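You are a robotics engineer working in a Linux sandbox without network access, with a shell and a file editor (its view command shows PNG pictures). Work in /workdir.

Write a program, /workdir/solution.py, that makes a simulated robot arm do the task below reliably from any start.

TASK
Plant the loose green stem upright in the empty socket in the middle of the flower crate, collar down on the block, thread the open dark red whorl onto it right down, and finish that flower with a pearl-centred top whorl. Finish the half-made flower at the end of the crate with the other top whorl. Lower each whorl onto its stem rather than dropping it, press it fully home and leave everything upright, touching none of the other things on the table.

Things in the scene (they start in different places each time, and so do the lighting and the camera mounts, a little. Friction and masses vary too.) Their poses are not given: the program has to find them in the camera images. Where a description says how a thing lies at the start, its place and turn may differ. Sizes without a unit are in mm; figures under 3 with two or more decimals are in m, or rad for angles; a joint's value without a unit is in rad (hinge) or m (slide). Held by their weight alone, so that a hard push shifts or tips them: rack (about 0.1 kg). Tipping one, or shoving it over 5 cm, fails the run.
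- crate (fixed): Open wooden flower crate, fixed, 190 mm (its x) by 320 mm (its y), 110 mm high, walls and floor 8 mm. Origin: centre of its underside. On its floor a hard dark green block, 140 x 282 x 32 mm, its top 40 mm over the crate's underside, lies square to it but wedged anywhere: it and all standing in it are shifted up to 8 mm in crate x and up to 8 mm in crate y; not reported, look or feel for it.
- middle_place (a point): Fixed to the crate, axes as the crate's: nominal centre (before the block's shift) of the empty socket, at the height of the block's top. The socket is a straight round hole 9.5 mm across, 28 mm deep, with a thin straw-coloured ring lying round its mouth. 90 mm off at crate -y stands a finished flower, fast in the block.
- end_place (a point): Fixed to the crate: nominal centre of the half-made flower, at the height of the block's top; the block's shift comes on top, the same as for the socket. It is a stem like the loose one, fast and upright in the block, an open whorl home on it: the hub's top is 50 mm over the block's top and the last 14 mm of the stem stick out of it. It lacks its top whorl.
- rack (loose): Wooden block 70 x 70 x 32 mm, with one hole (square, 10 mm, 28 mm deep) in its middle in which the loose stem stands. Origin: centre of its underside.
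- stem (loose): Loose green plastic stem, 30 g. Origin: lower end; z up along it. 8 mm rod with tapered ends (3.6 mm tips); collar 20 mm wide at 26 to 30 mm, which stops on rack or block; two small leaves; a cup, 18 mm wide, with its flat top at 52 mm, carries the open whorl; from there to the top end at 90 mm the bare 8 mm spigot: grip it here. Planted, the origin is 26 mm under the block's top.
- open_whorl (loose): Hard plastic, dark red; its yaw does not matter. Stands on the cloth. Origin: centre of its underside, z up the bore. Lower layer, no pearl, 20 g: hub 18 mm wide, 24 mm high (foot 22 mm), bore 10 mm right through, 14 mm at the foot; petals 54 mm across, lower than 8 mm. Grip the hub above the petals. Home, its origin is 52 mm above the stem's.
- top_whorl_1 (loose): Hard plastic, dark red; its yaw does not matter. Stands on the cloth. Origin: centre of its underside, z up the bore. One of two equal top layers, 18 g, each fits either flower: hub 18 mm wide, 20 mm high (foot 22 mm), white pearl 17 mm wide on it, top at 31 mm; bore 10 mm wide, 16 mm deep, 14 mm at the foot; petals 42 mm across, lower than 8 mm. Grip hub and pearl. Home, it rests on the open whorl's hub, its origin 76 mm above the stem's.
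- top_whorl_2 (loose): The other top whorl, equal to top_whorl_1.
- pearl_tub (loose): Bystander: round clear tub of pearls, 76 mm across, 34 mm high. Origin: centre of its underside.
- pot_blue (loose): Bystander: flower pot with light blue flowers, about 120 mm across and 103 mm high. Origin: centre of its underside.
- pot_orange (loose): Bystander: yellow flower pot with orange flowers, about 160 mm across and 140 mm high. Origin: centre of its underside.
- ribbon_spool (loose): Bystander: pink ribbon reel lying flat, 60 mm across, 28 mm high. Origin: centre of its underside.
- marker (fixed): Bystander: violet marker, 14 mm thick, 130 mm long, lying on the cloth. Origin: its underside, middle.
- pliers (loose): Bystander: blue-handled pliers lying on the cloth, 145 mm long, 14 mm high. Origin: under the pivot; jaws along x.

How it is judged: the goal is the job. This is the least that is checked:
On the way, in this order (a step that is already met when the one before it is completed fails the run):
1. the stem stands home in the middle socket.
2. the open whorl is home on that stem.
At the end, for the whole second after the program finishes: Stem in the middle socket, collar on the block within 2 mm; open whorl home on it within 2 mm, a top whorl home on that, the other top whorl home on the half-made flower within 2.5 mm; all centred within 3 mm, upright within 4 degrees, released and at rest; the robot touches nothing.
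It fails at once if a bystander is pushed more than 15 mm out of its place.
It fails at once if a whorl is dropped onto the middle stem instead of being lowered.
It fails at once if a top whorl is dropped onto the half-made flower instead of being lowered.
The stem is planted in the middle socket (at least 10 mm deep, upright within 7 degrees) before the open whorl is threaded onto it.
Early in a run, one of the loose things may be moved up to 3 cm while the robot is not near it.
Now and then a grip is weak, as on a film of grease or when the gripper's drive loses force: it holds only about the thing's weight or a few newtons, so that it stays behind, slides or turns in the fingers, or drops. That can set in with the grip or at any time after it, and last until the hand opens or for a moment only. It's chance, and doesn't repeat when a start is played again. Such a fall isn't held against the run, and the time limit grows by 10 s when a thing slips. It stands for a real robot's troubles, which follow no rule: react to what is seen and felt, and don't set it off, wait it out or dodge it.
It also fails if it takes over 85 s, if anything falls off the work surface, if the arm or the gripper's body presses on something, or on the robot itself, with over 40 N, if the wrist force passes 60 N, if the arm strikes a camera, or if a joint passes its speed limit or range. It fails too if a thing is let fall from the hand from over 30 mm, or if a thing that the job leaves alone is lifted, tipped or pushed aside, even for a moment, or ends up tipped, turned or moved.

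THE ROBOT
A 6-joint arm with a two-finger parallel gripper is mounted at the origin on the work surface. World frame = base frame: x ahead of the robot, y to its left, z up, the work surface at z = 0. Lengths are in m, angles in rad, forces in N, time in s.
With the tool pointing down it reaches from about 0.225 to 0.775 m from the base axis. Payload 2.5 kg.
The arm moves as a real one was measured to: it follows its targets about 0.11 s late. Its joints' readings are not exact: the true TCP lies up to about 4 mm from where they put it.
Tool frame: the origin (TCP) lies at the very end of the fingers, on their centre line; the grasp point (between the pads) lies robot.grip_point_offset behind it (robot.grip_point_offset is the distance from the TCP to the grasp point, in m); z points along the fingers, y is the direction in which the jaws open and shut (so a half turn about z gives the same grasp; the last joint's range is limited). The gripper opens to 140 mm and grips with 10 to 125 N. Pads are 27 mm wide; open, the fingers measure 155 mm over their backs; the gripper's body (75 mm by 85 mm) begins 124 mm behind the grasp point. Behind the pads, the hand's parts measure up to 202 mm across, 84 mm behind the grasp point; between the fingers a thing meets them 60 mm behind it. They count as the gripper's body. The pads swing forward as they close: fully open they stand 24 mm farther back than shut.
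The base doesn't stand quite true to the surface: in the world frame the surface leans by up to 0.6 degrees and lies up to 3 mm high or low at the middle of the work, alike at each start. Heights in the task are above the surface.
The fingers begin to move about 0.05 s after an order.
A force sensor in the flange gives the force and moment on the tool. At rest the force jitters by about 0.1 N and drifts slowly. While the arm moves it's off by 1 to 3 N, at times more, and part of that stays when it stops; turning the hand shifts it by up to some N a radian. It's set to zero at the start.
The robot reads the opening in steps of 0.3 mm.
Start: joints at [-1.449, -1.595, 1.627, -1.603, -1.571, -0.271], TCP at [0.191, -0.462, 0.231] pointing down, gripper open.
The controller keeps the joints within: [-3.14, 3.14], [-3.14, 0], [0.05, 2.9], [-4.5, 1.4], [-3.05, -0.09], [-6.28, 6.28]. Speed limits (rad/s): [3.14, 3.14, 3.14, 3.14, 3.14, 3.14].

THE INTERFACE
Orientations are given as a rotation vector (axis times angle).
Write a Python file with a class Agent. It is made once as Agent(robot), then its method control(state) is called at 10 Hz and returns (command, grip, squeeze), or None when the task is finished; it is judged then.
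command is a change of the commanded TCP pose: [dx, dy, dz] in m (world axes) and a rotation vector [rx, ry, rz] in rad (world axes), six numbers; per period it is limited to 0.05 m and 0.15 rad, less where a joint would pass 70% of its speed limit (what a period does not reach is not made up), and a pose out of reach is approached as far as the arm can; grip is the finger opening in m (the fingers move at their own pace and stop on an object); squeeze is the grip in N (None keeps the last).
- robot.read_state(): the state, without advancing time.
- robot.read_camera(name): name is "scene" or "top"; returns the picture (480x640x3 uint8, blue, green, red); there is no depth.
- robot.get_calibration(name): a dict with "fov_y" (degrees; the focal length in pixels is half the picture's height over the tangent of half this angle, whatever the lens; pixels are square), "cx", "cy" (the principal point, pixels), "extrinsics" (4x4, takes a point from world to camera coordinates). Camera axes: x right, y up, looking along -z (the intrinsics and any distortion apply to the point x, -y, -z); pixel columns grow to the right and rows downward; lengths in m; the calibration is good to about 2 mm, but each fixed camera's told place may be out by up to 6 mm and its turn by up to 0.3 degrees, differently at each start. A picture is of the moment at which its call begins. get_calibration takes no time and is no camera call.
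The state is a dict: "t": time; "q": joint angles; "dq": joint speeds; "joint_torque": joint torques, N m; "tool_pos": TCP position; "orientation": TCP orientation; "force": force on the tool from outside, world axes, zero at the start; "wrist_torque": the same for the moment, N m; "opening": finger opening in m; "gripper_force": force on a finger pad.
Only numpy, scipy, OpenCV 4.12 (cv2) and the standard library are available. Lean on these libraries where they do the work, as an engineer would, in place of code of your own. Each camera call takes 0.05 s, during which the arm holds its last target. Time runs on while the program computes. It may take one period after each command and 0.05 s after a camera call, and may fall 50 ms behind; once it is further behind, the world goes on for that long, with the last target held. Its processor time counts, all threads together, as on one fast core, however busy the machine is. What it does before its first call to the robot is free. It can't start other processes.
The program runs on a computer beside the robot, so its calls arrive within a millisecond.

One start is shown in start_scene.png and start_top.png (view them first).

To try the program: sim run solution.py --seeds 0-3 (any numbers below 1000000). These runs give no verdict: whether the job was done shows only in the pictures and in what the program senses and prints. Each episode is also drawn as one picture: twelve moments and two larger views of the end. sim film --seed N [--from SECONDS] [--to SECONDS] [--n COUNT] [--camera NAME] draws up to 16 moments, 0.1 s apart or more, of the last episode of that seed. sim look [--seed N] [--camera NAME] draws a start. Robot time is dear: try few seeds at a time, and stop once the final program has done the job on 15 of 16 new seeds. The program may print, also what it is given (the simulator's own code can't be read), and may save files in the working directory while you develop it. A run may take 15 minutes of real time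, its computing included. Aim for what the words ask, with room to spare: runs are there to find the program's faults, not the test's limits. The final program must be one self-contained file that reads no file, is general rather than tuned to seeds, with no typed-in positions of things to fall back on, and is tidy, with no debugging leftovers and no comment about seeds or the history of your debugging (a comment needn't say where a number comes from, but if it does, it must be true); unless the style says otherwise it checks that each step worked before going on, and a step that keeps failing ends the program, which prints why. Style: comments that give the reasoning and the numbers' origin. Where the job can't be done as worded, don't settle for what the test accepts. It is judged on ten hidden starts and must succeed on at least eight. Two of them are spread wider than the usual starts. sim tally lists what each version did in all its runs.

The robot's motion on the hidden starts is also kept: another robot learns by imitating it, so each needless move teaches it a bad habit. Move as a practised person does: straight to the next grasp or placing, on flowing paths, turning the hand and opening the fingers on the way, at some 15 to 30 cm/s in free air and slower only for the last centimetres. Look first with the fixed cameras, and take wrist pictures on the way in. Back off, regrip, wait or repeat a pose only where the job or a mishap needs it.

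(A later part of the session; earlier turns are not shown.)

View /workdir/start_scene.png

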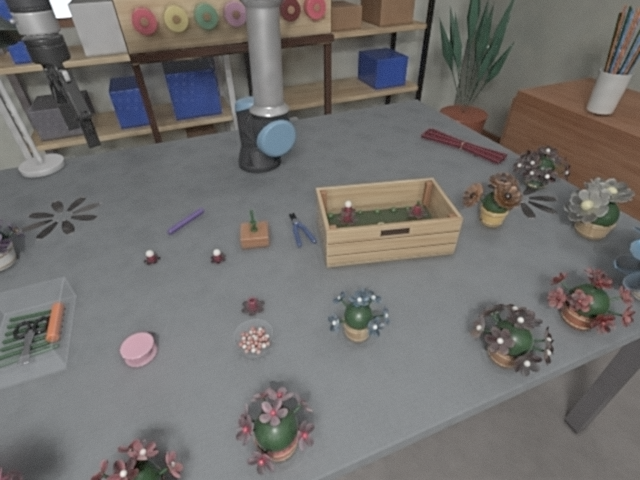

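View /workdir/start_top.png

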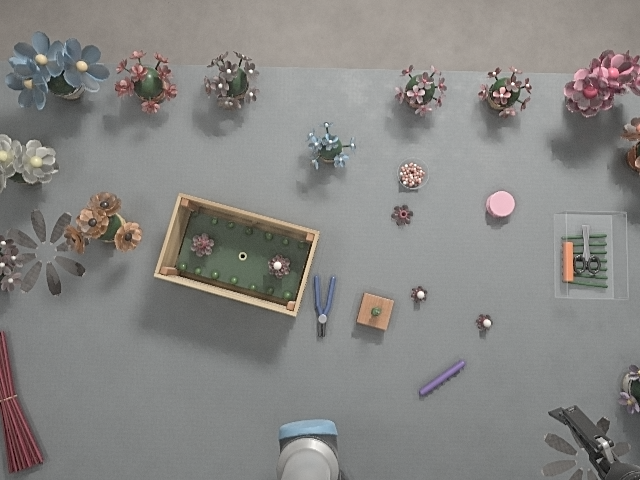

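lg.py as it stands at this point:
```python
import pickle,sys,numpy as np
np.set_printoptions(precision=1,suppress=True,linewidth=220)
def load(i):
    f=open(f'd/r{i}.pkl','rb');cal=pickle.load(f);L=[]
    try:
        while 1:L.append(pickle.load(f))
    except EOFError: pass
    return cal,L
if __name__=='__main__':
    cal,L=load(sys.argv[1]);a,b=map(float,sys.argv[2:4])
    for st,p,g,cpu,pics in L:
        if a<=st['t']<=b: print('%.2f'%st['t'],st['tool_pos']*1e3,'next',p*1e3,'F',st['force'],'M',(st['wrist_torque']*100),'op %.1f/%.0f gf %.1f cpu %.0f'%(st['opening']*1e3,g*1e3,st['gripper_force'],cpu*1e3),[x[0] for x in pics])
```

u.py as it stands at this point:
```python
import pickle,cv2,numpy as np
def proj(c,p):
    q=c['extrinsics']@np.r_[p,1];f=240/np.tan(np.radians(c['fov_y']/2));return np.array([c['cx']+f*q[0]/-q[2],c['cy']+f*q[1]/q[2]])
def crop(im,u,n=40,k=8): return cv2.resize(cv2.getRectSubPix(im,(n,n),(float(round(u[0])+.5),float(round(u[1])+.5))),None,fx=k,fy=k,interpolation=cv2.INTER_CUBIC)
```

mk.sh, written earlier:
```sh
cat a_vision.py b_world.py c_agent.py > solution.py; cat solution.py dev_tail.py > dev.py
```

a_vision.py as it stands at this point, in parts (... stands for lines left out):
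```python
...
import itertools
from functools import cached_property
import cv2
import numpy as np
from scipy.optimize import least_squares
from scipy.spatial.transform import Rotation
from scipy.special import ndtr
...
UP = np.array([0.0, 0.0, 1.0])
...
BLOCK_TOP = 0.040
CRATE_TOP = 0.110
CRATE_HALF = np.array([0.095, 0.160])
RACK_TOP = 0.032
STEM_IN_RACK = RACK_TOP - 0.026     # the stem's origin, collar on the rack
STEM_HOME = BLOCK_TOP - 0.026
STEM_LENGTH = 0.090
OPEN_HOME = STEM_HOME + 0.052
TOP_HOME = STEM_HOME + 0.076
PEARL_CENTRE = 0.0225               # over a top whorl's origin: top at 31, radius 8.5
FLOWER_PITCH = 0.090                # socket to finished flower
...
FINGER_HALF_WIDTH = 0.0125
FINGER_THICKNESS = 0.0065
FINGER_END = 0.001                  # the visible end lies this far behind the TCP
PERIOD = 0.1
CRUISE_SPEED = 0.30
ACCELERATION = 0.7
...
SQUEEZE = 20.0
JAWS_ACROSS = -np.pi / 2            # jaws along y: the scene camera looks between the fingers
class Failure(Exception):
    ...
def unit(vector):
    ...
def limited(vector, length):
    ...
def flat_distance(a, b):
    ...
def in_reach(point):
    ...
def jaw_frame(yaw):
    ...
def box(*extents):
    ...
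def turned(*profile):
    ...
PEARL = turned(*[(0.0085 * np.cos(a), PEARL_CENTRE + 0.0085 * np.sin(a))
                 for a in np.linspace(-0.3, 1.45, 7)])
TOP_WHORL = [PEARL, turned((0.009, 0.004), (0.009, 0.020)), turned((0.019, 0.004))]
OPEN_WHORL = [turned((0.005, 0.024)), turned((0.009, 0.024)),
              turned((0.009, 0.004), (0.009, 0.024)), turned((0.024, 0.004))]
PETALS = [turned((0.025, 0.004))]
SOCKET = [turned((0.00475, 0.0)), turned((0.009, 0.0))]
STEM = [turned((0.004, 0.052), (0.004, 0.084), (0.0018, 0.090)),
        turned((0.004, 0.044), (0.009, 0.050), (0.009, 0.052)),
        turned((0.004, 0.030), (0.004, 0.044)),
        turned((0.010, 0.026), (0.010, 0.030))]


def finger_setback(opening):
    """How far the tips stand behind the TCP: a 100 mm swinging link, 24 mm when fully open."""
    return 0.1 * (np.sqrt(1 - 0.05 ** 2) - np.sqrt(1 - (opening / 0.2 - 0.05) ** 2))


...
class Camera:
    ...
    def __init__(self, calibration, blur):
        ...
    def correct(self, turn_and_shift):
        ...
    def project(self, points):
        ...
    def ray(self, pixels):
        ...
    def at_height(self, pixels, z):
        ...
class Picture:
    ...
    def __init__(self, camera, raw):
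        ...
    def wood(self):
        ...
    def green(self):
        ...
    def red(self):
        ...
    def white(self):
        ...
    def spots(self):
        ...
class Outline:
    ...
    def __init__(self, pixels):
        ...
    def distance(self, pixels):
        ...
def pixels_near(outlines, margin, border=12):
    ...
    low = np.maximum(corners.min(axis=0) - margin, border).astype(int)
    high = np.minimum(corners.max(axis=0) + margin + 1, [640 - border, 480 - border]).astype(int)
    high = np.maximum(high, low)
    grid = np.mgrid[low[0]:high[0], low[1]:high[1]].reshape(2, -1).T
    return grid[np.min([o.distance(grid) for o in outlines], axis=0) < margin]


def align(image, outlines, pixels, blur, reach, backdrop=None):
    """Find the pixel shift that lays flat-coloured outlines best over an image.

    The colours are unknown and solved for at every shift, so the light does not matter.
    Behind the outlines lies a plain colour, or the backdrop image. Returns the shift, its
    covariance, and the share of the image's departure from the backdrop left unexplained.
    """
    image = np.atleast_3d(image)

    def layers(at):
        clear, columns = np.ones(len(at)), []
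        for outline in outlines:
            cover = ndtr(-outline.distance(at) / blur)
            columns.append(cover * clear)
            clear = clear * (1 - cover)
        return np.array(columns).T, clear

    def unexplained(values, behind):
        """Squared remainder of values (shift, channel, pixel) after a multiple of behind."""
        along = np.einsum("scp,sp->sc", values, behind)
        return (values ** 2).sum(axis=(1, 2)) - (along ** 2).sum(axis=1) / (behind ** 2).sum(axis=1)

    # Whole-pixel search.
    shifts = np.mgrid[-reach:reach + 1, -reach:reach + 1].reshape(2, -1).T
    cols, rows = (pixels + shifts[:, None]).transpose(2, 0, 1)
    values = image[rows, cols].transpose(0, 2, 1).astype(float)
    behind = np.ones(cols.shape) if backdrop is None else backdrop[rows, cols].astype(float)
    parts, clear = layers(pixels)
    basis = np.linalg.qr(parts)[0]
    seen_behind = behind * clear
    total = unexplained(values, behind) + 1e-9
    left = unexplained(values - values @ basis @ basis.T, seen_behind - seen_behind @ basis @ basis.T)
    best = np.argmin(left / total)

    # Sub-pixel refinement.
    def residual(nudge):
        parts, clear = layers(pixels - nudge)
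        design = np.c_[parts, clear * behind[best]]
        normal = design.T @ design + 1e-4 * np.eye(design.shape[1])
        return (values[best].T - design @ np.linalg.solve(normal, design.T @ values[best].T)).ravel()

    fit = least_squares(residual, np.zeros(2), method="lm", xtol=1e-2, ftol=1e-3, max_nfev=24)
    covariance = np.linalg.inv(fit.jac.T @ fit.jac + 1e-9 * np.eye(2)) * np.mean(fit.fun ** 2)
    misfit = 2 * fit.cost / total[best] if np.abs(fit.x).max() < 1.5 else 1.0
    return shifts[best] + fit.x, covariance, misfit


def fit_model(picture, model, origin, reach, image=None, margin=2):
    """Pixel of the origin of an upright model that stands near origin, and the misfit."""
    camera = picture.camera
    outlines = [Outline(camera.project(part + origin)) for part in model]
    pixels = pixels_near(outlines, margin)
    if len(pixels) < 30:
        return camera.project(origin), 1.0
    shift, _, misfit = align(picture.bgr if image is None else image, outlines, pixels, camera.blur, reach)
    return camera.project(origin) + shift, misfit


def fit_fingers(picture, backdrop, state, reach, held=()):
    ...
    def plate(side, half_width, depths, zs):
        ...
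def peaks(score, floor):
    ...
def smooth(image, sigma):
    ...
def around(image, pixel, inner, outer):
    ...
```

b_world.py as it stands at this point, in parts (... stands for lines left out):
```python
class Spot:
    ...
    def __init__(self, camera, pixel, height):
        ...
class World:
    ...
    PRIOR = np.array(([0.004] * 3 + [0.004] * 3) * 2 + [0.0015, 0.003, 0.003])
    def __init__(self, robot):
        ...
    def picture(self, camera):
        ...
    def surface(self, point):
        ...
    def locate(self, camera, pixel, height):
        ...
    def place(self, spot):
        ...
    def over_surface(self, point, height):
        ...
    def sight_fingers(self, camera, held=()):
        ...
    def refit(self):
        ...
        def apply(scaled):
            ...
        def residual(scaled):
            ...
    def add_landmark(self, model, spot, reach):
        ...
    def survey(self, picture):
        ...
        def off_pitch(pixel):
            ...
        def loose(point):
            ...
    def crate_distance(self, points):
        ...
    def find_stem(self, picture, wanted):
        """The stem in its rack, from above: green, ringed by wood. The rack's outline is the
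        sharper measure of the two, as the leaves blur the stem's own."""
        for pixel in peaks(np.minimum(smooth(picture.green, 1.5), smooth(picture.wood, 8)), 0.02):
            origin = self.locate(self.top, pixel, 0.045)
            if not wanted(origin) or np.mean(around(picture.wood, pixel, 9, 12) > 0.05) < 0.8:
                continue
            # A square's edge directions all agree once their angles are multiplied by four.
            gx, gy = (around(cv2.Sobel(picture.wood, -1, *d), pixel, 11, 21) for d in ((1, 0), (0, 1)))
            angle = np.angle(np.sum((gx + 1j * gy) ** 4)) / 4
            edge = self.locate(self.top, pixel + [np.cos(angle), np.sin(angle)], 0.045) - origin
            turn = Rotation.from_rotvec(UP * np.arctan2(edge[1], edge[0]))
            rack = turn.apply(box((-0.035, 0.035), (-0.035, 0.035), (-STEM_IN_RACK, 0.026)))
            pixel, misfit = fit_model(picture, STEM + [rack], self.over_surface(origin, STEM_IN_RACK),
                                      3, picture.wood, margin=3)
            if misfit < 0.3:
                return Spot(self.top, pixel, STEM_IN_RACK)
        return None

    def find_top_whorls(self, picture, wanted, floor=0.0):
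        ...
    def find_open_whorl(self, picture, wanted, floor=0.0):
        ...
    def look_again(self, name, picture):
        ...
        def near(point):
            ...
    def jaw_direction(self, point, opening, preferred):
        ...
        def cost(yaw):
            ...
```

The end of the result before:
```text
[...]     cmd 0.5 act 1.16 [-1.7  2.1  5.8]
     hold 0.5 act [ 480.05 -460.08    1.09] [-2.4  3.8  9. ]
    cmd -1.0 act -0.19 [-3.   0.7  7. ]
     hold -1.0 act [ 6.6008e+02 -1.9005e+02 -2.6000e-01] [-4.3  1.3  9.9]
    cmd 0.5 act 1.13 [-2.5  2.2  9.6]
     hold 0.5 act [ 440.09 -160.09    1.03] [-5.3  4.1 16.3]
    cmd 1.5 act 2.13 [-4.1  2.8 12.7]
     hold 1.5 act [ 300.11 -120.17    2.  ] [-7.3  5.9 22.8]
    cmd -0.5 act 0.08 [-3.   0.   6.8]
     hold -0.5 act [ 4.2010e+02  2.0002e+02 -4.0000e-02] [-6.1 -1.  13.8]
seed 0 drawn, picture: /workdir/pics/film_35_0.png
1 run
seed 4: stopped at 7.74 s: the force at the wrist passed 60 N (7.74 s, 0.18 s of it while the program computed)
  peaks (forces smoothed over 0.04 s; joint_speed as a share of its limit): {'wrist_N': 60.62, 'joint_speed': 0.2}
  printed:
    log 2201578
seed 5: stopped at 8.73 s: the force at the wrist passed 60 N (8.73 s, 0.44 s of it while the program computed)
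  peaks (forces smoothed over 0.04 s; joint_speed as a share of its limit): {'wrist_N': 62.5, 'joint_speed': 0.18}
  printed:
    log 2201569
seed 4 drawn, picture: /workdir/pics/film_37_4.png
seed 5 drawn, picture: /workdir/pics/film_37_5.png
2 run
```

```bash
cd /workdir; python3 lg.py 2201578 4 8 | cut -c1-170 | tail -32; python3 -c "
import numpy as np
P=np.array([[.3,-.4,2.25],[.48,-.46,1.4],[.66,-.19,0.15],[.44,-.16,1.4],[.3,-.12,2.35],[.42,.2,.3],[.33,.3,-.05+.4]])
A=np.c_[np.ones(7),P[:,0]-.5,P[:,1]];x=np.linalg.lstsq(A,P[:,2])[0];print(x,A@x-P[:,2])"
```

View /workdir/pics/film_37_4.png

```text
4.18 [ 564.7 -308.4   97.9] next [ 567.3 -296.8  148.7] F [ 3.  -2.9 -1.5] M [-6.8 -8.3  3.6] op 6.4/0 gf 21.3 cpu 79 ['scene']
4.33 [ 565.5 -305.   124.6] next [ 571.2 -278.4  171.1] F [ 3.3 -1.4 -3.8] M [-15.   -4.8   2.9] op 6.4/0 gf 21.3 cpu 63 ['scene']
4.48 [ 568.  -294.   151.2] next [ 576.5 -253.5  186.8] F [ 2.5 -2.6 -3.4] M [-25.6  -2.    3.1] op 6.4/0 gf 21.3 cpu 60 ['scene']
4.63 [ 572.2 -274.8  172.7] next [ 582.4 -225.9  196.4] F [ 4.1 -2.7 -1.4] M [-29.8  -2.9   3.8] op 6.4/0 gf 21.3 cpu 80 ['scene']
4.78 [ 577.5 -249.9  187.6] next [ 588.5 -197.   201.6] F [ 2.9 -4.1  0.8] M [-31.6  -3.6   3.2] op 6.4/0 gf 21.3 cpu 64 ['scene']
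4.93 [ 583.4 -222.1  196.8] next [ 594.7 -167.9  203.8] F [ 1.9 -2.5 -0.1] M [-30.7  -0.5   1.5] op 6.4/30 gf 21.3 cpu 64 ['scene']
5.08 [ 588.2 -198.9  201.5] next [ 594.7 -167.9  203.8] F [ 3.6  1.6 -0.1] M [ 16.2 -11.5   3. ] op 16.3/30 gf 0.0 cpu 0 []
5.18 [ 588.5 -197.2  201.7] next [ 594.7 -167.9  203.8] F [ 3.2 -0.5 -0.4] M [-0.5 -8.7  3.4] op 29.8/30 gf 0.0 cpu 0 []
5.28 [ 588.5 -197.   201.6] next [ 594.7 -167.9  203.8] F [ 3.1 -0.8 -0.1] M [-3.4 -8.6  2.4] op 29.8/30 gf 0.0 cpu 0 []
5.38 [ 588.5 -197.   201.6] next [ 594.7 -167.9  203.8] F [ 3.2 -0.6 -0.1] M [-2.6 -9.6  2.6] op 29.8/30 gf 0.0 cpu 0 []
5.48 [ 588.5 -197.   201.6] next [ 594.7 -167.9  203.8] F [ 3.3 -0.5 -0. ] M [-3.  -9.1  1.9] op 29.8/30 gf 0.0 cpu 0 []
5.58 [ 588.5 -197.   201.6] next [ 594.7 -167.9  203.8] F [ 3.5 -0.4  0.3] M [-1.6 -8.8  3. ] op 29.8/30 gf 0.0 cpu 0 []
5.68 [ 588.5 -197.   201.6] next [ 594.7 -167.9  203.8] F [ 3.2 -0.5 -0.1] M [-2.2 -8.6  1.6] op 29.8/30 gf 0.0 cpu 0 []
5.78 [ 588.5 -197.   201.6] next [ 593.  -170.6  203.3] F [ 3.4 -0.6 -0.2] M [-2.2 -9.   2.4] op 29.8/38 gf 0.0 cpu 18 []
5.88 [ 588.1 -197.6  201.5] next [ 588.2 -178.6  201.7] F [ 3.1 -0.4  0.1] M [  0.9 -12.2   3.2] op 37.3/38 gf 0.0 cpu 2 []
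5.98 [ 586.2 -200.8  200.9] next [ 580.1 -191.9  199.2] F [ 4.  -0.3  0.1] M [  6.2 -15.3   2.4] op 38.0/38 gf 0.0 cpu 0 []
6.08 [ 581.4 -208.8  199.4] next [ 567.7 -207.7  195.6] F [3.9 0.1 0.3] M [  7.3 -16.1   2.5] op 38.0/38 gf 0.0 cpu 178 ['top', 'scene']
6.28 [ 571.6 -223.9  196.4] next [ 552.9 -229.4  191.1] F [3.3 0.4 0.7] M [ 16.6 -24.8   3. ] op 38.0/38 gf 0.0 cpu 0 []
6.38 [ 561.1 -238.3  193.3] next [ 537.7 -251.8  186.5] F [ 4.7 -0.3 -0.1] M [  9.2 -16.2   4.6] op 38.0/38 gf 0.0 cpu 2 []
6.48 [ 547.  -258.7  189. ] next [ 522.5 -274.2  181.9] F [ 2.9 -0.6 -0.2] M [  0.3 -12.1   3.2] op 38.0/38 gf 0.0 cpu 0 []
6.58 [ 531.9 -280.9  184.4] next [ 507.4 -296.4  176.1] F [ 2.7  0.1 -0.4] M [-1.3 -9.4  2.6] op 38.0/38 gf 0.0 cpu 0 []
6.68 [ 516.8 -303.2  179.6] next [ 492.9 -317.9  166.8] F [ 2.7 -0.7  0.1] M [ -1.6 -10.3   3.2] op 38.0/38 gf 0.0 cpu 0 []
6.78 [ 501.9 -325.4  173.4] next [ 477.4 -337.6  153.3] F [ 3.  -0.5 -0.9] M [ -3.2 -10.    4. ] op 38.0/38 gf 0.0 cpu 61 ['top']
6.93 [ 484.9 -349.6  162.7] next [ 465.5 -354.8  134.8] F [6.  1.9 2.4] M [ 11.1 -23.4   3.7] op 38.0/38 gf 0.0 cpu 0 []
7.03 [ 472.3 -366.7  150.3] next [ 456.5 -367.9  111.7] F [ 3.5 -0.7  0.8] M [-3.2 -7.1  3. ] op 38.0/38 gf 0.0 cpu 1 []
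7.13 [ 460.5 -383.3  131.9] next [ 450.7 -376.2   85.2] F [ 3.9 -1.6  0.1] M [-8.5 -6.8  3.6] op 38.0/38 gf 0.0 cpu 1 []
7.23 [ 451.5 -396.3  109.1] next [ 448.2 -379.9   59.7] F [ 2.7 -1.5  0.8] M [-8.9 -3.5  2.7] op 38.0/38 gf 0.0 cpu 2 []
7.33 [ 445.5 -404.6   83.4] next [ 447.6 -380.7   40.1] F [ 4.2 -0.6  0.7] M [-10.3  -3.8   4.2] op 38.0/38 gf 0.0 cpu 0 []
7.43 [ 442.5 -408.4   58.8] next [ 447.6 -380.7   26.8] F [ 3.  -0.7 -0.8] M [-8.1 -4.8  3.2] op 38.0/38 gf 0.0 cpu 0 []
7.53 [ 441.5 -409.5   39.3] next [ 447.6 -380.7   19.8] F [ 3.6 -0.5 -0.4] M [-3.2 -8.6  3.4] op 38.0/38 gf 0.0 cpu 0 []
7.63 [ 441.3 -409.6   26. ] next [ 447.6 -380.7   15.8] F [ 3.  -0.4 -0.8] M [-2.7 -9.   3.7] op 38.0/38 gf 0.0 cpu 2 []
7.73 [ 442.6 -411.3   21.6] next [ 447.6 -380.7   13.8] F [-6.4 11.2 72.9] M [547.2 287.5  32.3] op 38.0/38 gf 36.2 cpu 0 []
[ 0.4474938  -5.34573614 -2.43430578] [ 0.24036334  0.27418918 -0.09530588 -0.24227311 -0.54124228  0.08829154
  0.27597721]
```

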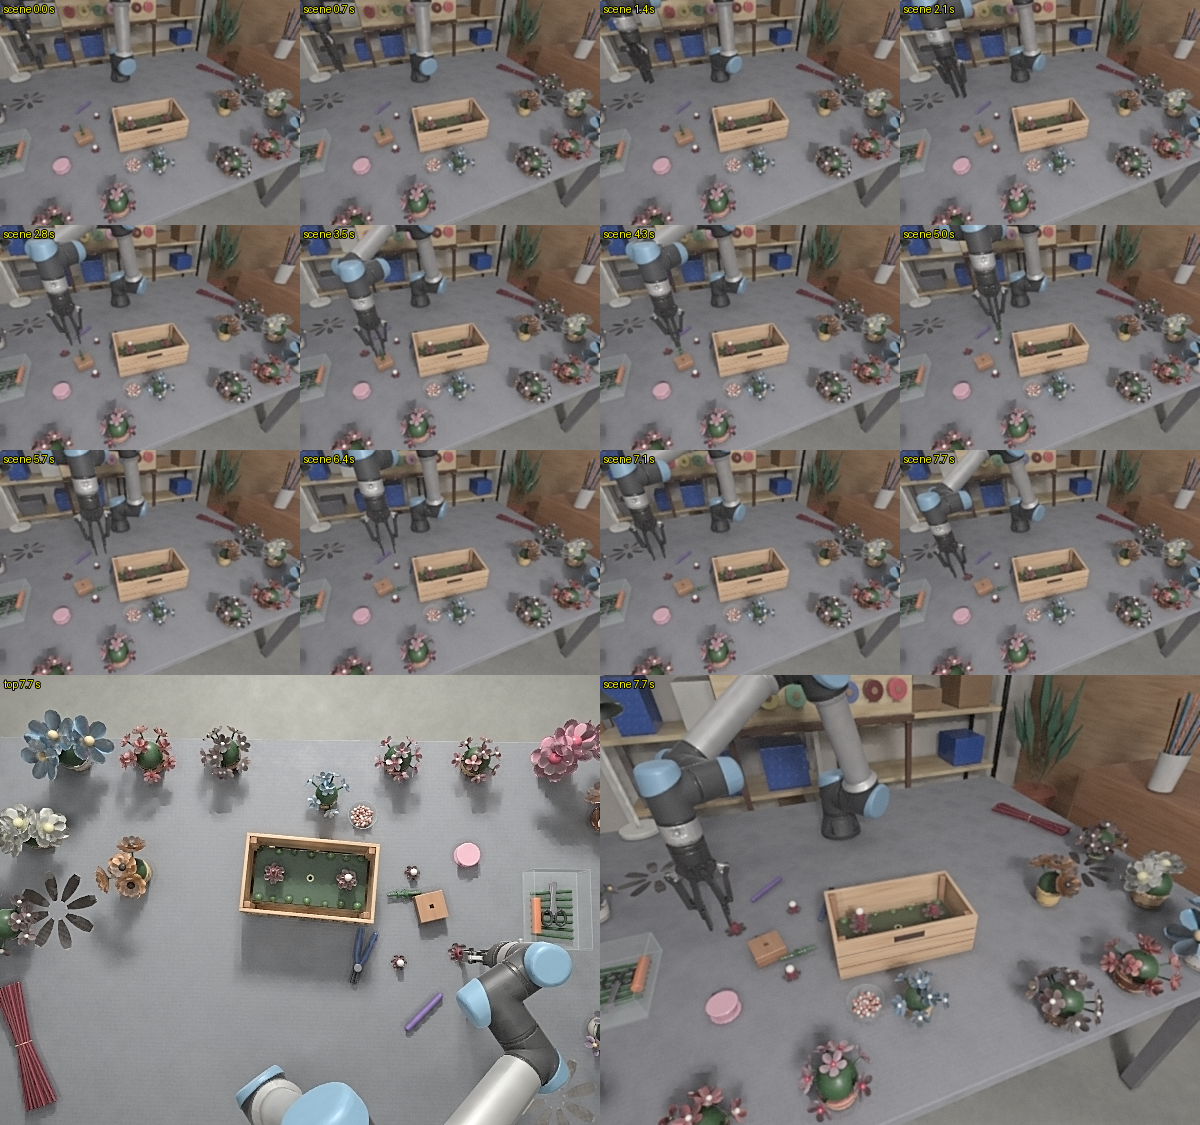

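```bash
cd /workdir; python3 - <<'E'
s=open('solution.py').read()
s+='''
class Agent(Agent):
    def run(self):
        world = self.world = World(self.robot)
        rng=np.random.default_rng()
        for name,part in [("stem",STEM_PART),("open whorl",OPEN_PART),("top whorl 1",TOP_PART),("top whorl 2",TOP_PART)]:
            yield from self.fetch(name,part)
            home=lambda: world.over_surface(world.place(world.socket), .09)
            n=rng.integers(3,19)
            try:
                for i,c in enumerate(self.carry(name,part,home)):
                    if i==n:
                        self.grip=part.width+.003;print(name,self.state['tool_pos'].round(3),world.crate_distance(self.state['tool_pos']).round(3))
                    yield c[0],self.grip,c[2]
                    if i==n+2: break
            except Mishap: pass
            for _ in range(2): yield self.step()
        yield from self.arc(lambda:world.start,self.attitude,.23,.05,.03,0,lambda d:0)
        for _ in range(3): yield self.step()
        world.picture(world.top);world.picture(world.scene)
'''
open('drop.py','w').write(s+open('dev_tail.py').read())
E
time sim run drop.py --seeds 4-9 | tee o.txt
cat > last.py <<'E'
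from lg import *
from u import *
import re
T=[]
for i in re.findall(r'log (\d+)',open('o.txt').read()):
    cal,L=load(i);P=[p for l in L for p in l[4]][-2:]
    T.append(np.hstack([cv2.resize(P[0][2][150:360,190:550],None,fx=2.5,fy=2.5,interpolation=2),cv2.resize(P[1][2][140:350,80:440],None,fx=2.5,fy=2.5,interpolation=2)]))
cv2.imwrite('m.png',np.vstack(T[:3]));cv2.imwrite('m2.png',np.vstack(T[3:]))
E
python3 last.py
```

View /workdir/m.png

View /workdir/m2.png

```text
seed 4: ran (23.03 s, 0.33 s of it while the program computed)
  peaks (forces smoothed over 0.04 s; joint_speed as a share of its limit): {'wrist_N': 2.99, 'joint_speed': 0.24}
  printed:
    log 2202928
    stem [ 0.607 -0.113  0.204] -0.045
    open whorl [ 0.512 -0.247  0.155] 0.094
    top whorl 1 [ 0.485 -0.161  0.157] 0.038
    top whorl 2 [ 0.639 -0.102  0.158] -0.059
    fit [0.1, 0.5, 6.7, 3.4, -0.7, 1.2, -0.5, 0.4, 0.7, -0.4, 0.8, -9.5, 1.4, -0.3, -2.6] n [1, 19] 3
seed 5: ran (20.25 s)
  peaks (forces smoothed over 0.04 s; joint_speed as a share of its limit): {'wrist_N': 3.04, 'joint_speed': 0.3}
  printed:
    log 2202875
    open whorl [ 0.515 -0.203  0.157] 0.198
    top whorl 1 [ 0.402 -0.254  0.07 ] 0.261
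    top whorl 2 [ 0.676 -0.263  0.113] 0.243
    fit [-0.2, 0.6, 3.4, 1.6, -1.2, -0.4, 1.6, -2.3, -1.4, -2.9, 0.6, -3.1, 1.9, 0.2, -3.0] n [1, 9] 4
seed 6: ran (19.52 s, 0.12 s of it while the program computed)
  peaks (forces smoothed over 0.04 s; joint_speed as a share of its limit): {'wrist_N': 3.09, 'joint_speed': 0.24}
  printed:
    log 2202946
    stem [ 0.525 -0.1    0.145] 0.16
    top whorl 1 [ 0.557 -0.234  0.088] 0.291
    top whorl 2 [ 0.546 -0.354  0.122] 0.412
    fit [2.6, 1.1, -4.1, -0.4, 1.2, -1.3, -1.0, -0.3, -3.1, -4.4, -1.6, -4.4, -0.2, -0.3, -2.4] n [0, 15] 3
seed 7: ran (21.82 s, 0.27 s of it while the program computed)
  peaks (forces smoothed over 0.04 s; joint_speed as a share of its limit): {'wrist_N': 3.05, 'joint_speed': 0.24}
  printed:
    log 2202939
    stem [0.619 0.068 0.203] -0.095
    top whorl 1 [ 0.451 -0.457  0.029] 0.4
    top whorl 2 [ 0.428 -0.144  0.142] 0.092
    fit [3.6, 1.3, -0.9, 2.3, -2.1, -1.9, -1.2, -2.7, 1.6, -0.5, -0.8, -3.5, 1.0, -2.0, -5.3] n [1, 24] 4
seed 8: ran (20.2 s)
  peaks (forces smoothed over 0.04 s; joint_speed as a share of its limit): {'wrist_N': 2.96, 'joint_speed': 0.23}
  printed:
    log 2204360
    open whorl [ 0.521 -0.285  0.155] 0.18
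    top whorl 1 [ 0.358 -0.374  0.089] 0.241
    top whorl 2 [ 0.592 -0.057  0.158] -0.034
    fit [1.8, 1.2, -0.4, -0.3, 2.0, 0.1, 1.3, 0.6, 1.1, -4.6, 0.3, -0.3, 0.1, 0.8, -0.6] n [0, 7] 3
seed 9: ran (22.7 s)
  peaks (forces smoothed over 0.04 s; joint_speed as a share of its limit): {'wrist_N': 3.13, 'joint_speed': 0.26}
  printed:
    log 2204396
    stem [0.619 0.029 0.204] -0.034
    open whorl [ 0.537 -0.254  0.144] 0.207
    top whorl 1 [ 0.414 -0.242  0.15 ] 0.208
    top whorl 2 [ 0.661 -0.185  0.026] 0.157
    fit [-0.6, 3.4, -2.8, -2.5, -1.5, -1.3, -3.4, 0.6, -3.6, 4.3, -3.0, -2.9, 0.1, 0.3, -1.8] n [0, 21] 4
seed 4 drawn, picture: /workdir/pics/film_43_4.png
seed 5 drawn, picture: /workdir/pics/film_43_5.png
seed 6 drawn, picture: /workdir/pics/film_43_6.png
seed 7 drawn, picture: /workdir/pics/film_43_7.png
seed 8 drawn, picture: /workdir/pics/film_43_8.png
seed 9 drawn, picture: /workdir/pics/film_43_9.png
6 run

real	5m9.653s
user	0m0.058s
sys	0m0.026s
```

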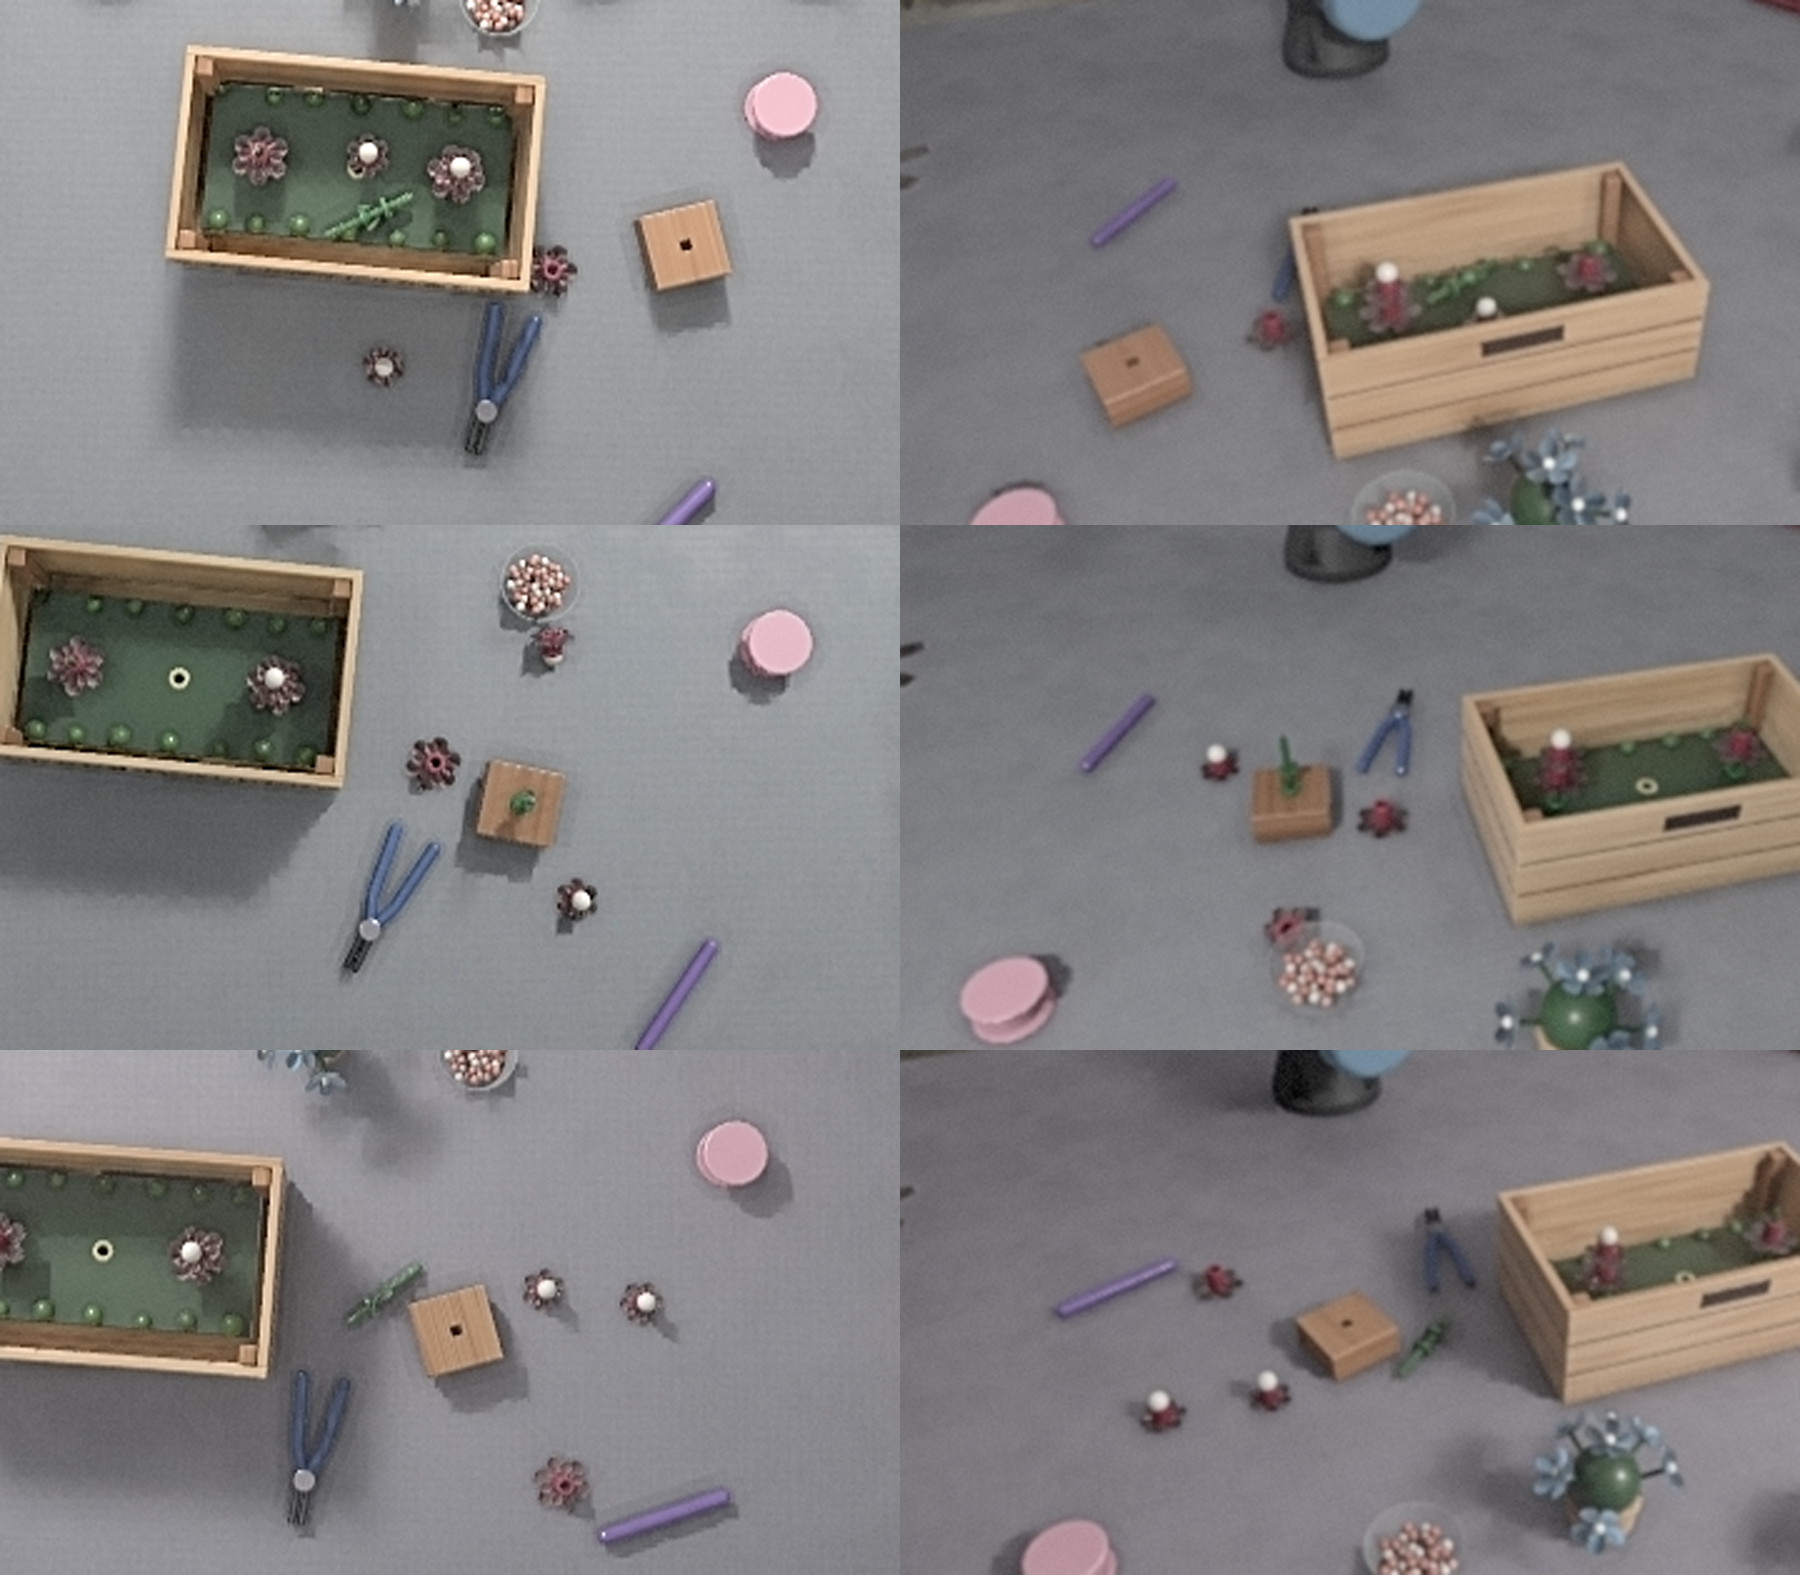

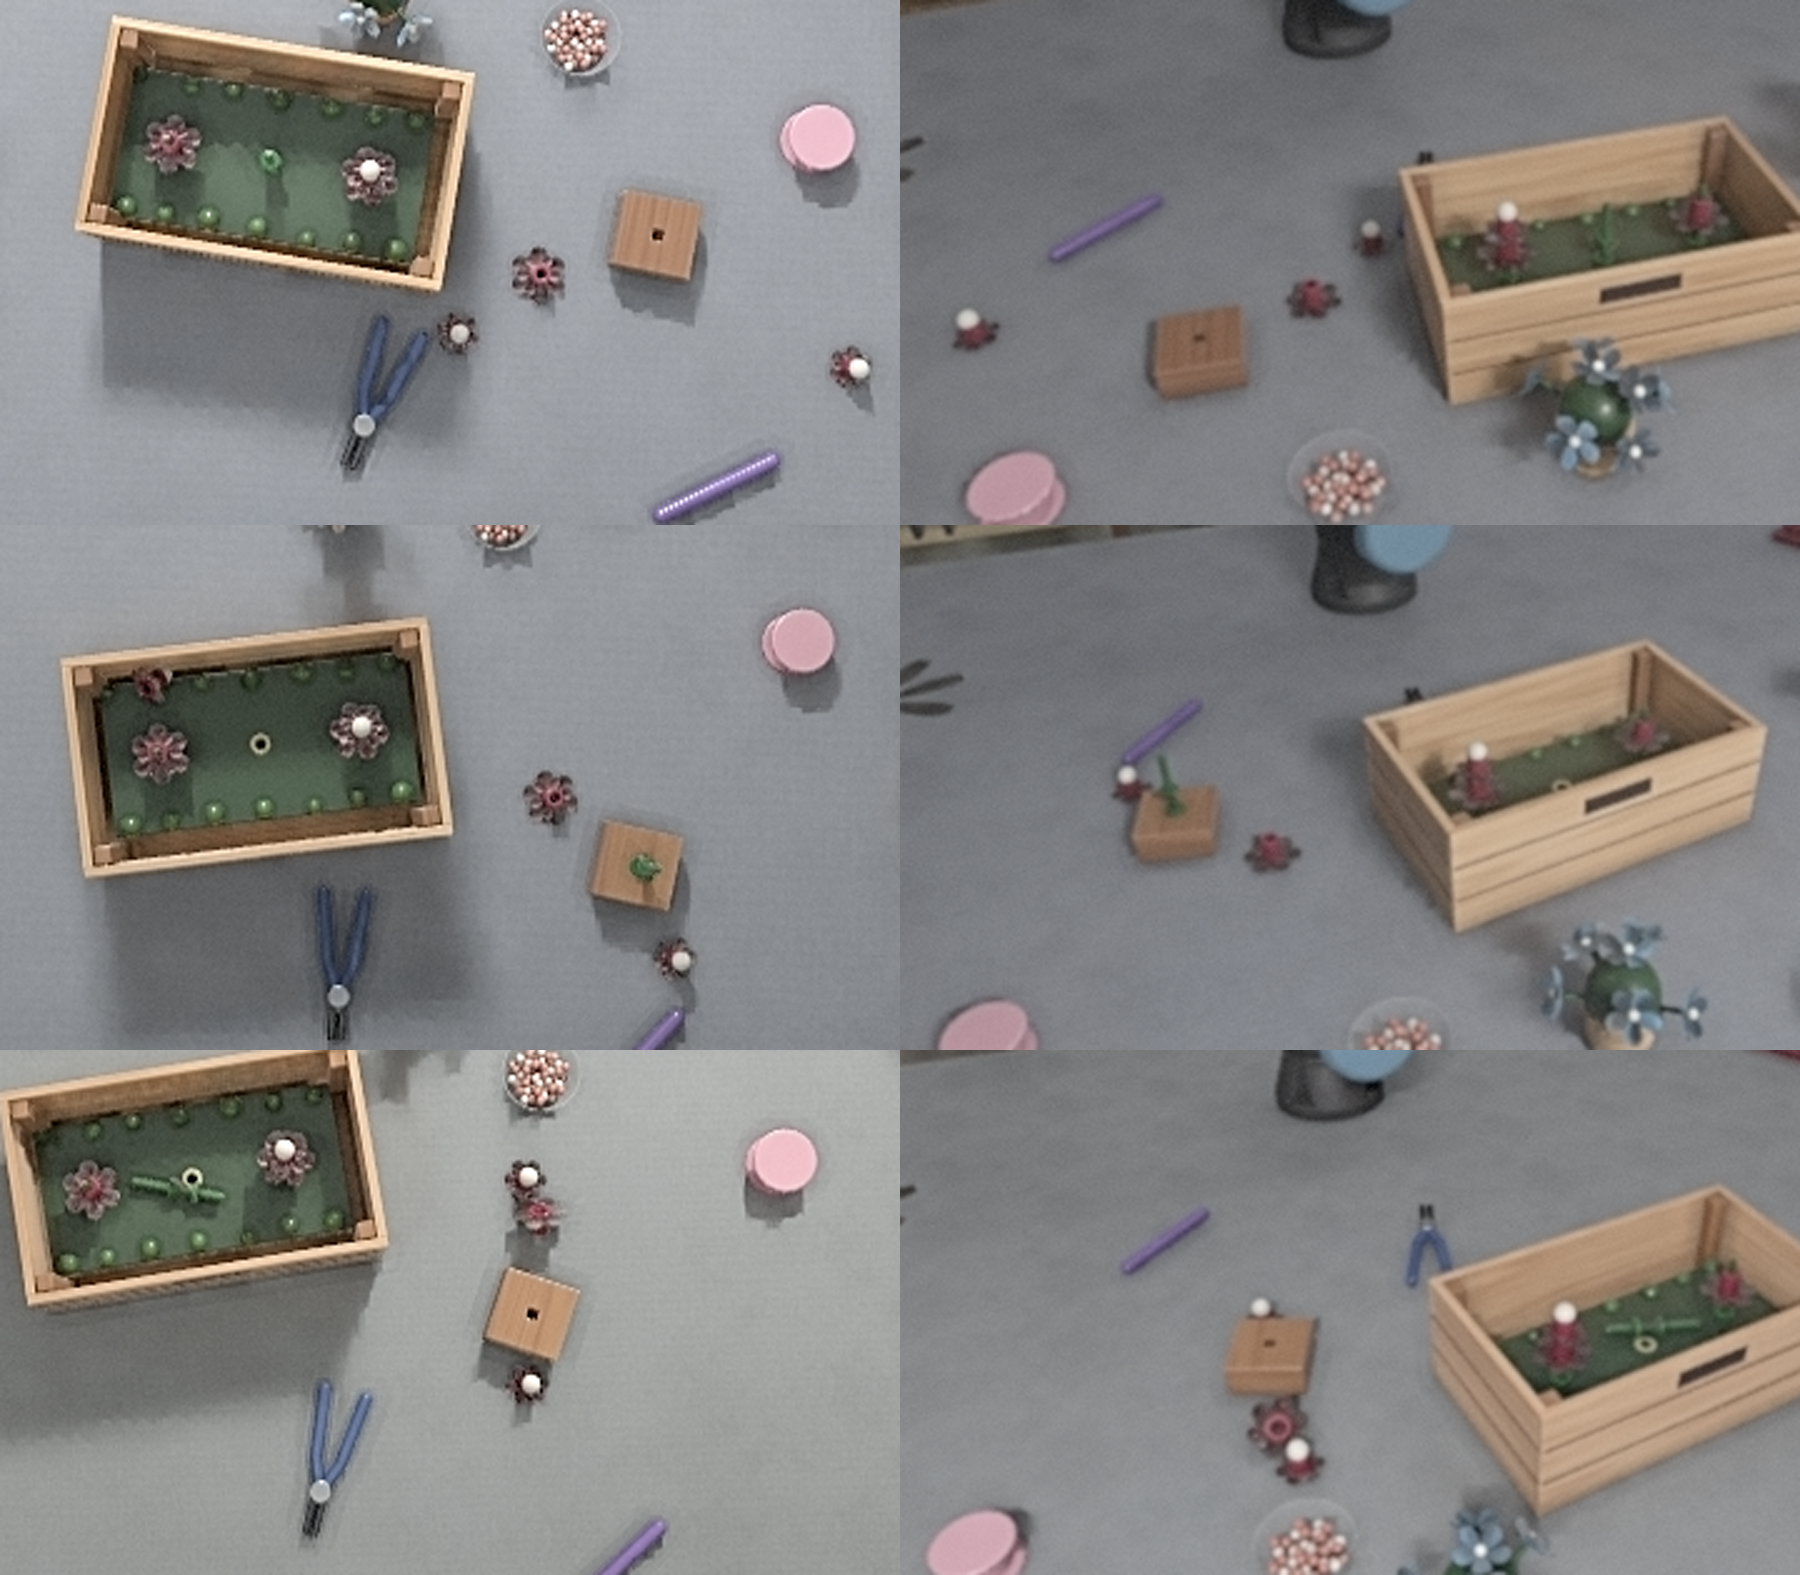

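```bash
cd /workdir; cat > slips.py <<'E'
from lg import *
import re
for i in sys.argv[1:] or re.findall(r'log (\d+)',open('o.txt').read()):
    cal,L=load(i);seg=[]
    for k,(st,p,g,cpu,pics) in enumerate(L):
        if g==0: seg.append(st)
        elif seg:
            s=seg[2:];gf=np.array([x['gripper_force'] for x in s]);op=np.array([x['opening'] for x in s])*1e3
            if len(s) and (gf.min()<.8*gf.max() or gf.max()<15):
                print(i,'t',round(s[0]['t'],1),len(s));last=None
                for x in s:
                    v=(x['gripper_force'],x['opening']*1e3)
                    if last is None or abs(v[0]-last[0])>1 or abs(v[1]-last[1])>.5: print('    %.2f z %.1f gf %.1f op %.1f Fz %.1f'%(x['t'],x['tool_pos'][2]*1e3,*v,x['force'][2]))
                    last=v
            seg=[]
E
python3 slips.py
```

```text
2202875 t 3.6 8
    3.65 z 66.4 gf 21.1 op 6.4 Fz 0.0
    3.85 z 67.0 gf 6.3 op 7.5 Fz -1.4
    3.95 z 70.8 gf 3.1 op 7.5 Fz -1.1
    4.15 z 96.2 gf 0.1 op 4.1 Fz -1.6
    4.30 z 120.9 gf 0.0 op 0.0 Fz -1.2
2202946 t 7.7 7
    7.67 z 12.3 gf 21.3 op 15.6 Fz 1.1
    7.88 z 13.0 gf 15.5 op 16.3 Fz 0.2
    7.97 z 17.2 gf 2.1 op 16.9 Fz -0.8
    8.07 z 27.6 gf 0.0 op 15.9 Fz -1.2
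    8.18 z 44.9 gf 0.0 op 0.0 Fz -0.7
2202946 t 14.2 9
    14.22 z 12.3 gf 19.8 op 15.9 Fz 0.4
    14.43 z 12.9 gf 15.9 op 16.3 Fz -0.3
    14.53 z 16.9 gf 23.0 op 15.6 Fz -0.5
2202939 t 9.4 7
    9.37 z 13.9 gf 20.1 op 15.9 Fz 0.6
    9.67 z 18.5 gf 0.5 op 17.3 Fz -0.6
    9.77 z 28.5 gf 0.0 op 16.3 Fz -1.4
    9.87 z 45.1 gf 0.0 op 0.3 Fz -1.4
2204360 t 3.0 8
    3.05 z 64.2 gf 20.9 op 6.8 Fz 0.6
    3.25 z 64.8 gf 6.2 op 7.5 Fz -1.0
    3.35 z 68.7 gf 2.2 op 7.8 Fz -2.1
    3.55 z 94.5 gf 0.9 op 7.1 Fz -1.9
    3.70 z 119.6 gf 0.0 op 0.0 Fz -1.7
```

```bash
cd /workdir; python3 - <<'E'
s=open('a_vision.py').read()
s=s.replace("def align(image, outlines, pixels, blur, reach, backdrop=None):","def align(image, outlines, pixels, blur, reach, backdrop=None, uniform=False):")
s=s.replace("""    The colours are unknown and solved for at every shift, so the light does not matter.
    Behind""","""    The colours (a single one if uniform) are solved for at every shift, so the light does not
    matter. Behind""").replace("""Behind the outlines lies a plain colour, or the backdrop image. Returns the shift, its
    covariance, and the share of the image's departure from the backdrop left unexplained.""","""Behind the outlines lies a plain colour, or the backdrop image. Returns the shift,
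    its covariance, and the share of the image's departure from the backdrop left unexplained.""")
s=s.replace("return np.array(columns).T, clear","return np.array([1 - clear] if uniform else columns).T, clear")
s=s.replace("image=None, margin=2):","image=None, margin=2, uniform=False):")
s=s.replace("""    shift, _, misfit = align(picture.bgr if image is None else image, outlines, pixels, camera.blur, reach)
""","""    image = picture.bgr if image is None else image
    shift, _, misfit = align(image, outlines, pixels, camera.blur, reach, uniform=uniform)
""")
s=s.replace("""STEM = [turned((0.004, 0.052), (0.004, 0.084), (0.0018, 0.090)),
        turned((0.004, 0.044), (0.009, 0.050), (0.009, 0.052)),
        turned((0.004, 0.030), (0.004, 0.044)),
        turned((0.010, 0.026), (0.010, 0.030))]
""","""SPIGOT = [turned((0.004, 0.052), (0.004, 0.084), (0.0018, 0.090))]
STEM_MIDDLE = [turned((0.004, 0.044), (0.009, 0.050), (0.009, 0.052)),  # cup
               turned((0.005, 0.030), (0.006, 0.044)),                  # rod and leaves
               turned((0.010, 0.026), (0.010, 0.030))]                  # collar
STEM_FOOT = [turned((0.0018, 0.0), (0.004, 0.006), (0.004, 0.026))]
STEM = SPIGOT + STEM_MIDDLE + STEM_FOOT
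""")
open('a_vision.py','w').write(s)
s=open('b_world.py').read().replace("STEM + [rack]","SPIGOT + STEM_MIDDLE + [rack]");open('b_world.py','w').write(s)
E
sh mk.sh; cat > t5.py <<'E'
exec(open('t4.py').read().split('for f in')[0])
np.set_printoptions(precision=2)
A=[]
for f in sorted(glob.glob('S/*')):
    w=World(R(pickle.load(open(f,'rb'))));P=w.first[w.scene];row=[]
    p=w.place(w.loose['open whorl'])
    for mod,im,mg,un in((OPEN_WHORL[2:],P.red,2,False),([OPEN_WHORL[2]],P.red,3,False),(OPEN_WHORL[2:],None,2,False),([OPEN_WHORL[2],turned((.024,.001))],None,2,False),([turned((.010,0),(.009,.024))],P.red,3,False)):
        u,m=fit_model(P,mod,p,3,im,mg,un);row+=[*((w.locate(w.scene,u,0)-p)[:2]*1e3),m]
    p=w.place(w.loose['stem'])
    u,m=fit_model(P,SPIGOT+STEM_MIDDLE,p,3,np.maximum(P.green,0),3,True);row+=[*((w.locate(w.scene,u,STEM_IN_RACK)-p)[:2]*1e3),m]
    p=w.place(w.half_flower)
    u,m=fit_model(P,[turned((.010,0),(.009,.024))],p,3,P.red,3);row+=[*((w.locate(w.scene,u,OPEN_HOME)-p)[:2]*1e3),m]
    A.append(row)
A=np.array(A).reshape(len(A),-1,3)
for i in range(A.shape[1]): print(A[:,i].mean(0),A[:,i].std(0),A[:,i].min(0),A[:,i].max(0))
from lg import load
for i in('2194685','2194682','2194735'):
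    cal,L=load(i);cam=Camera(cal['scene'],.9);P=[p for l in L for p in l[4] if p[0]=='scene' and p[1]['opening']<.01];first=Picture(cam,L[0][4][1][2])
    for _,st,im in P:
        pic=Picture(cam,im);o=st['tool_pos']-UP*.058;f=fit_fingers(pic,first,st,7,[p+o for p in STEM])
        u,m=fit_model(pic,STEM_MIDDLE+STEM_FOOT,o,8,np.maximum(pic.green,0),3,True)
        print(i,st['tool_pos'],u-cam.project(o),None if f is None else f[0]-cam.project(st['tool_pos']),round(m,2))
E
python3 t5.py
```

```text
[5.95 0.27 0.08] [2.05 0.91 0.03] [ 0.42 -0.98  0.05] [11.97  2.06  0.2 ]
[8.25 0.61 0.14] [2.34 1.09 0.04] [ 1.5  -0.86  0.1 ] [14.03  2.66  0.3 ]
[ 4.45 -0.1   0.26] [1.48 0.84 0.06] [ 2.57 -1.55  0.16] [10.46  1.57  0.42]
[ 1.29 -0.61  0.27] [1.47 0.71 0.06] [-0.68 -1.87  0.17] [7.52 0.4  0.41]
[5.57 0.21 0.13] [2.14 0.86 0.05] [-1.3  -1.    0.09] [11.44  1.77  0.37]
[-2.93  0.01  0.39] [1.5  0.76 0.07] [-6.2  -2.53  0.25] [-0.47  1.6   0.58]
[ 7.62 -3.91  0.26] [1.13 0.88 0.04] [ 5.96 -5.83  0.21] [ 9.76 -1.71  0.34]
2194685 [ 0.5 -0.2  0.1] [-1.4 -6.4] [-1.1 -2.9] 0.35
2194685 [ 0.5 -0.2  0.1] [-1.  -4.8] [-1. -4.] 0.23
2194685 [ 0.5 -0.2  0.1] [-0.9 -4.2] None 0.21
2194685 [ 0.5 -0.2  0.2] [-0.8 -4.1] [-0.9 -4.4] 0.2
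2194685 [ 0.5 -0.1  0.2] [-0.8 -4.1] [-0.7 -4.1] 0.2
2194685 [ 0.6 -0.1  0.2] [-0.7 -4.2] [-0.7 -4.6] 0.2
2194685 [ 0.6 -0.1  0.2] [-0.6 -4.5] [-0.7 -4.7] 0.17
2194685 [ 0.6 -0.1  0.2] [-0.5 -4.3] [-0.6 -4.6] 0.18
2194685 [ 0.6 -0.   0.2] [-0.4 -5.1] [-0.7 -4.7] 0.31
2194685 [ 0.6 -0.   0.2] [-0.2 -4.1] [-0.4 -4.6] 0.25
2194685 [0.6 0.  0.2] [-0.4 -4.2] [-0.4 -4.5] 0.34
2194685 [0.6 0.1 0.2] [-0.1 -5.2] [-0.4 -4.6] 0.41
2194685 [0.6 0.1 0.2] [ 0.2 -5.6] [-0.4 -4.4] 0.52
2194685 [0.6 0.1 0.2] [ 0.2 -4.3] [-0.3 -4.3] 0.65
2194685 [0.6 0.1 0.2] [ 0.7 -2.4] [-0.2 -4.8] 1.0
2194685 [0.6 0.1 0.1] [0.2 4.4] [-0.4 -4.2] 0.43
2194685 [0.6 0.1 0.1] [0.7 0.1] [-0.  -4.3] 0.43
2194682 [ 0.4 -0.3  0.1] [ 0.2 -5.2] None 1.0
2194682 [ 0.4 -0.2  0.1] [ 1.2 -1.1] [1.  1.6] 0.32
2194682 [ 0.4 -0.2  0.1] [ 0.8 -1.5] [0.8 0.5] 0.21
2194682 [ 0.4 -0.2  0.2] [ 0.8 -1.4] [1.  1.1] 0.23
2194682 [ 0.4 -0.2  0.2] [ 0.7 -1.1] None 0.22
2194682 [ 0.4 -0.2  0.2] [ 0.7 -1.5] [1. 1.] 0.24
2194682 [ 0.4 -0.1  0.2] [ 0.8 -1.4] [ 0.9 -0.1] 0.21
2194682 [ 0.4 -0.1  0.2] [ 0.7 -1.1] None 0.17
2194682 [ 0.4 -0.1  0.2] [ 0.8 -2.6] None 1.0
2194682 [ 0.5 -0.1  0.2] [ 0.7 -3. ] [ 0.9 -0.2] 0.34
2194682 [ 0.5 -0.   0.2] [ 1.  -2.4] [ 0.6 -0.6] 0.39
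2194682 [ 0.5 -0.   0.2] [ 1.  -3.6] [ 0.7 -1.4] 1.0
2194682 [0.5 0.  0.2] [ 1.  -5.5] [ 0.6 -1.4] 1.0
2194682 [0.5 0.  0.2] [ 1.3 -9.4] [ 0.9 -1.2] 0.3
2194682 [0.5 0.  0.2] [-8.  3.] [ 0.9 -1.1] 0.0
2194682 [0.5 0.  0.1] [-8. -8.] None 0.0
2194682 [0.5 0.  0.1] [1.1 6. ] None 0.48
2194735 [ 0.6 -0.1  0.1] [-0.1 -2.7] [-0.1 -0.6] 0.37
2194735 [ 0.6 -0.1  0.1] [ 0.2 -1.3] [ 0.1 -1.1] 0.33
2194735 [ 0.6 -0.1  0.1] [ 0.2 -1.1] [ 0.4 -0.7] 0.25
2194735 [ 0.6 -0.1  0.2] [ 0.3 -1. ] [ 0.6 -0.6] 0.26
2194735 [ 0.6 -0.1  0.2] [ 0.4 -0.8] [ 0.6 -0.7] 0.2
2194735 [ 0.6 -0.1  0.2] [ 0.4 -0.4] [ 0.7 -0.8] 0.2
2194735 [ 0.6 -0.   0.2] [ 0.4 -0.3] [ 0.4 -0.4] 0.21
2194735 [ 0.6 -0.   0.2] [ 0.3 -0.7] [ 0.5 -0.5] 0.33
2194735 [0.6 0.  0.2] [ 0.3 -0.7] [ 0.4 -0.4] 0.4
2194735 [0.6 0.1 0.2] [ 0.1 -1. ] [ 0.3 -0.4] 0.39
2194735 [0.6 0.1 0.2] [-0.  -0.9] [ 0.4 -0.5] 0.4
2194735 [0.6 0.1 0.2] [ 0.1 -1.1] [ 0.1 -0.5] 0.42
2194735 [0.6 0.1 0.2] [-0.2 -1.1] [ 0.5 -0.6] 0.44
2194735 [0.6 0.2 0.2] [-0.  -0.9] [ 0.1 -0.6] 0.62
2194735 [0.6 0.2 0.2] [-0.1  0.1] [ 0.2 -0.8] 0.7
2194735 [0.6 0.2 0.1] [-8. -8.] [-0.2 -0.6] 0.0
2194735 [0.6 0.2 0.1] [-0.   6.5] [-0.1 -0.7] 0.49
```

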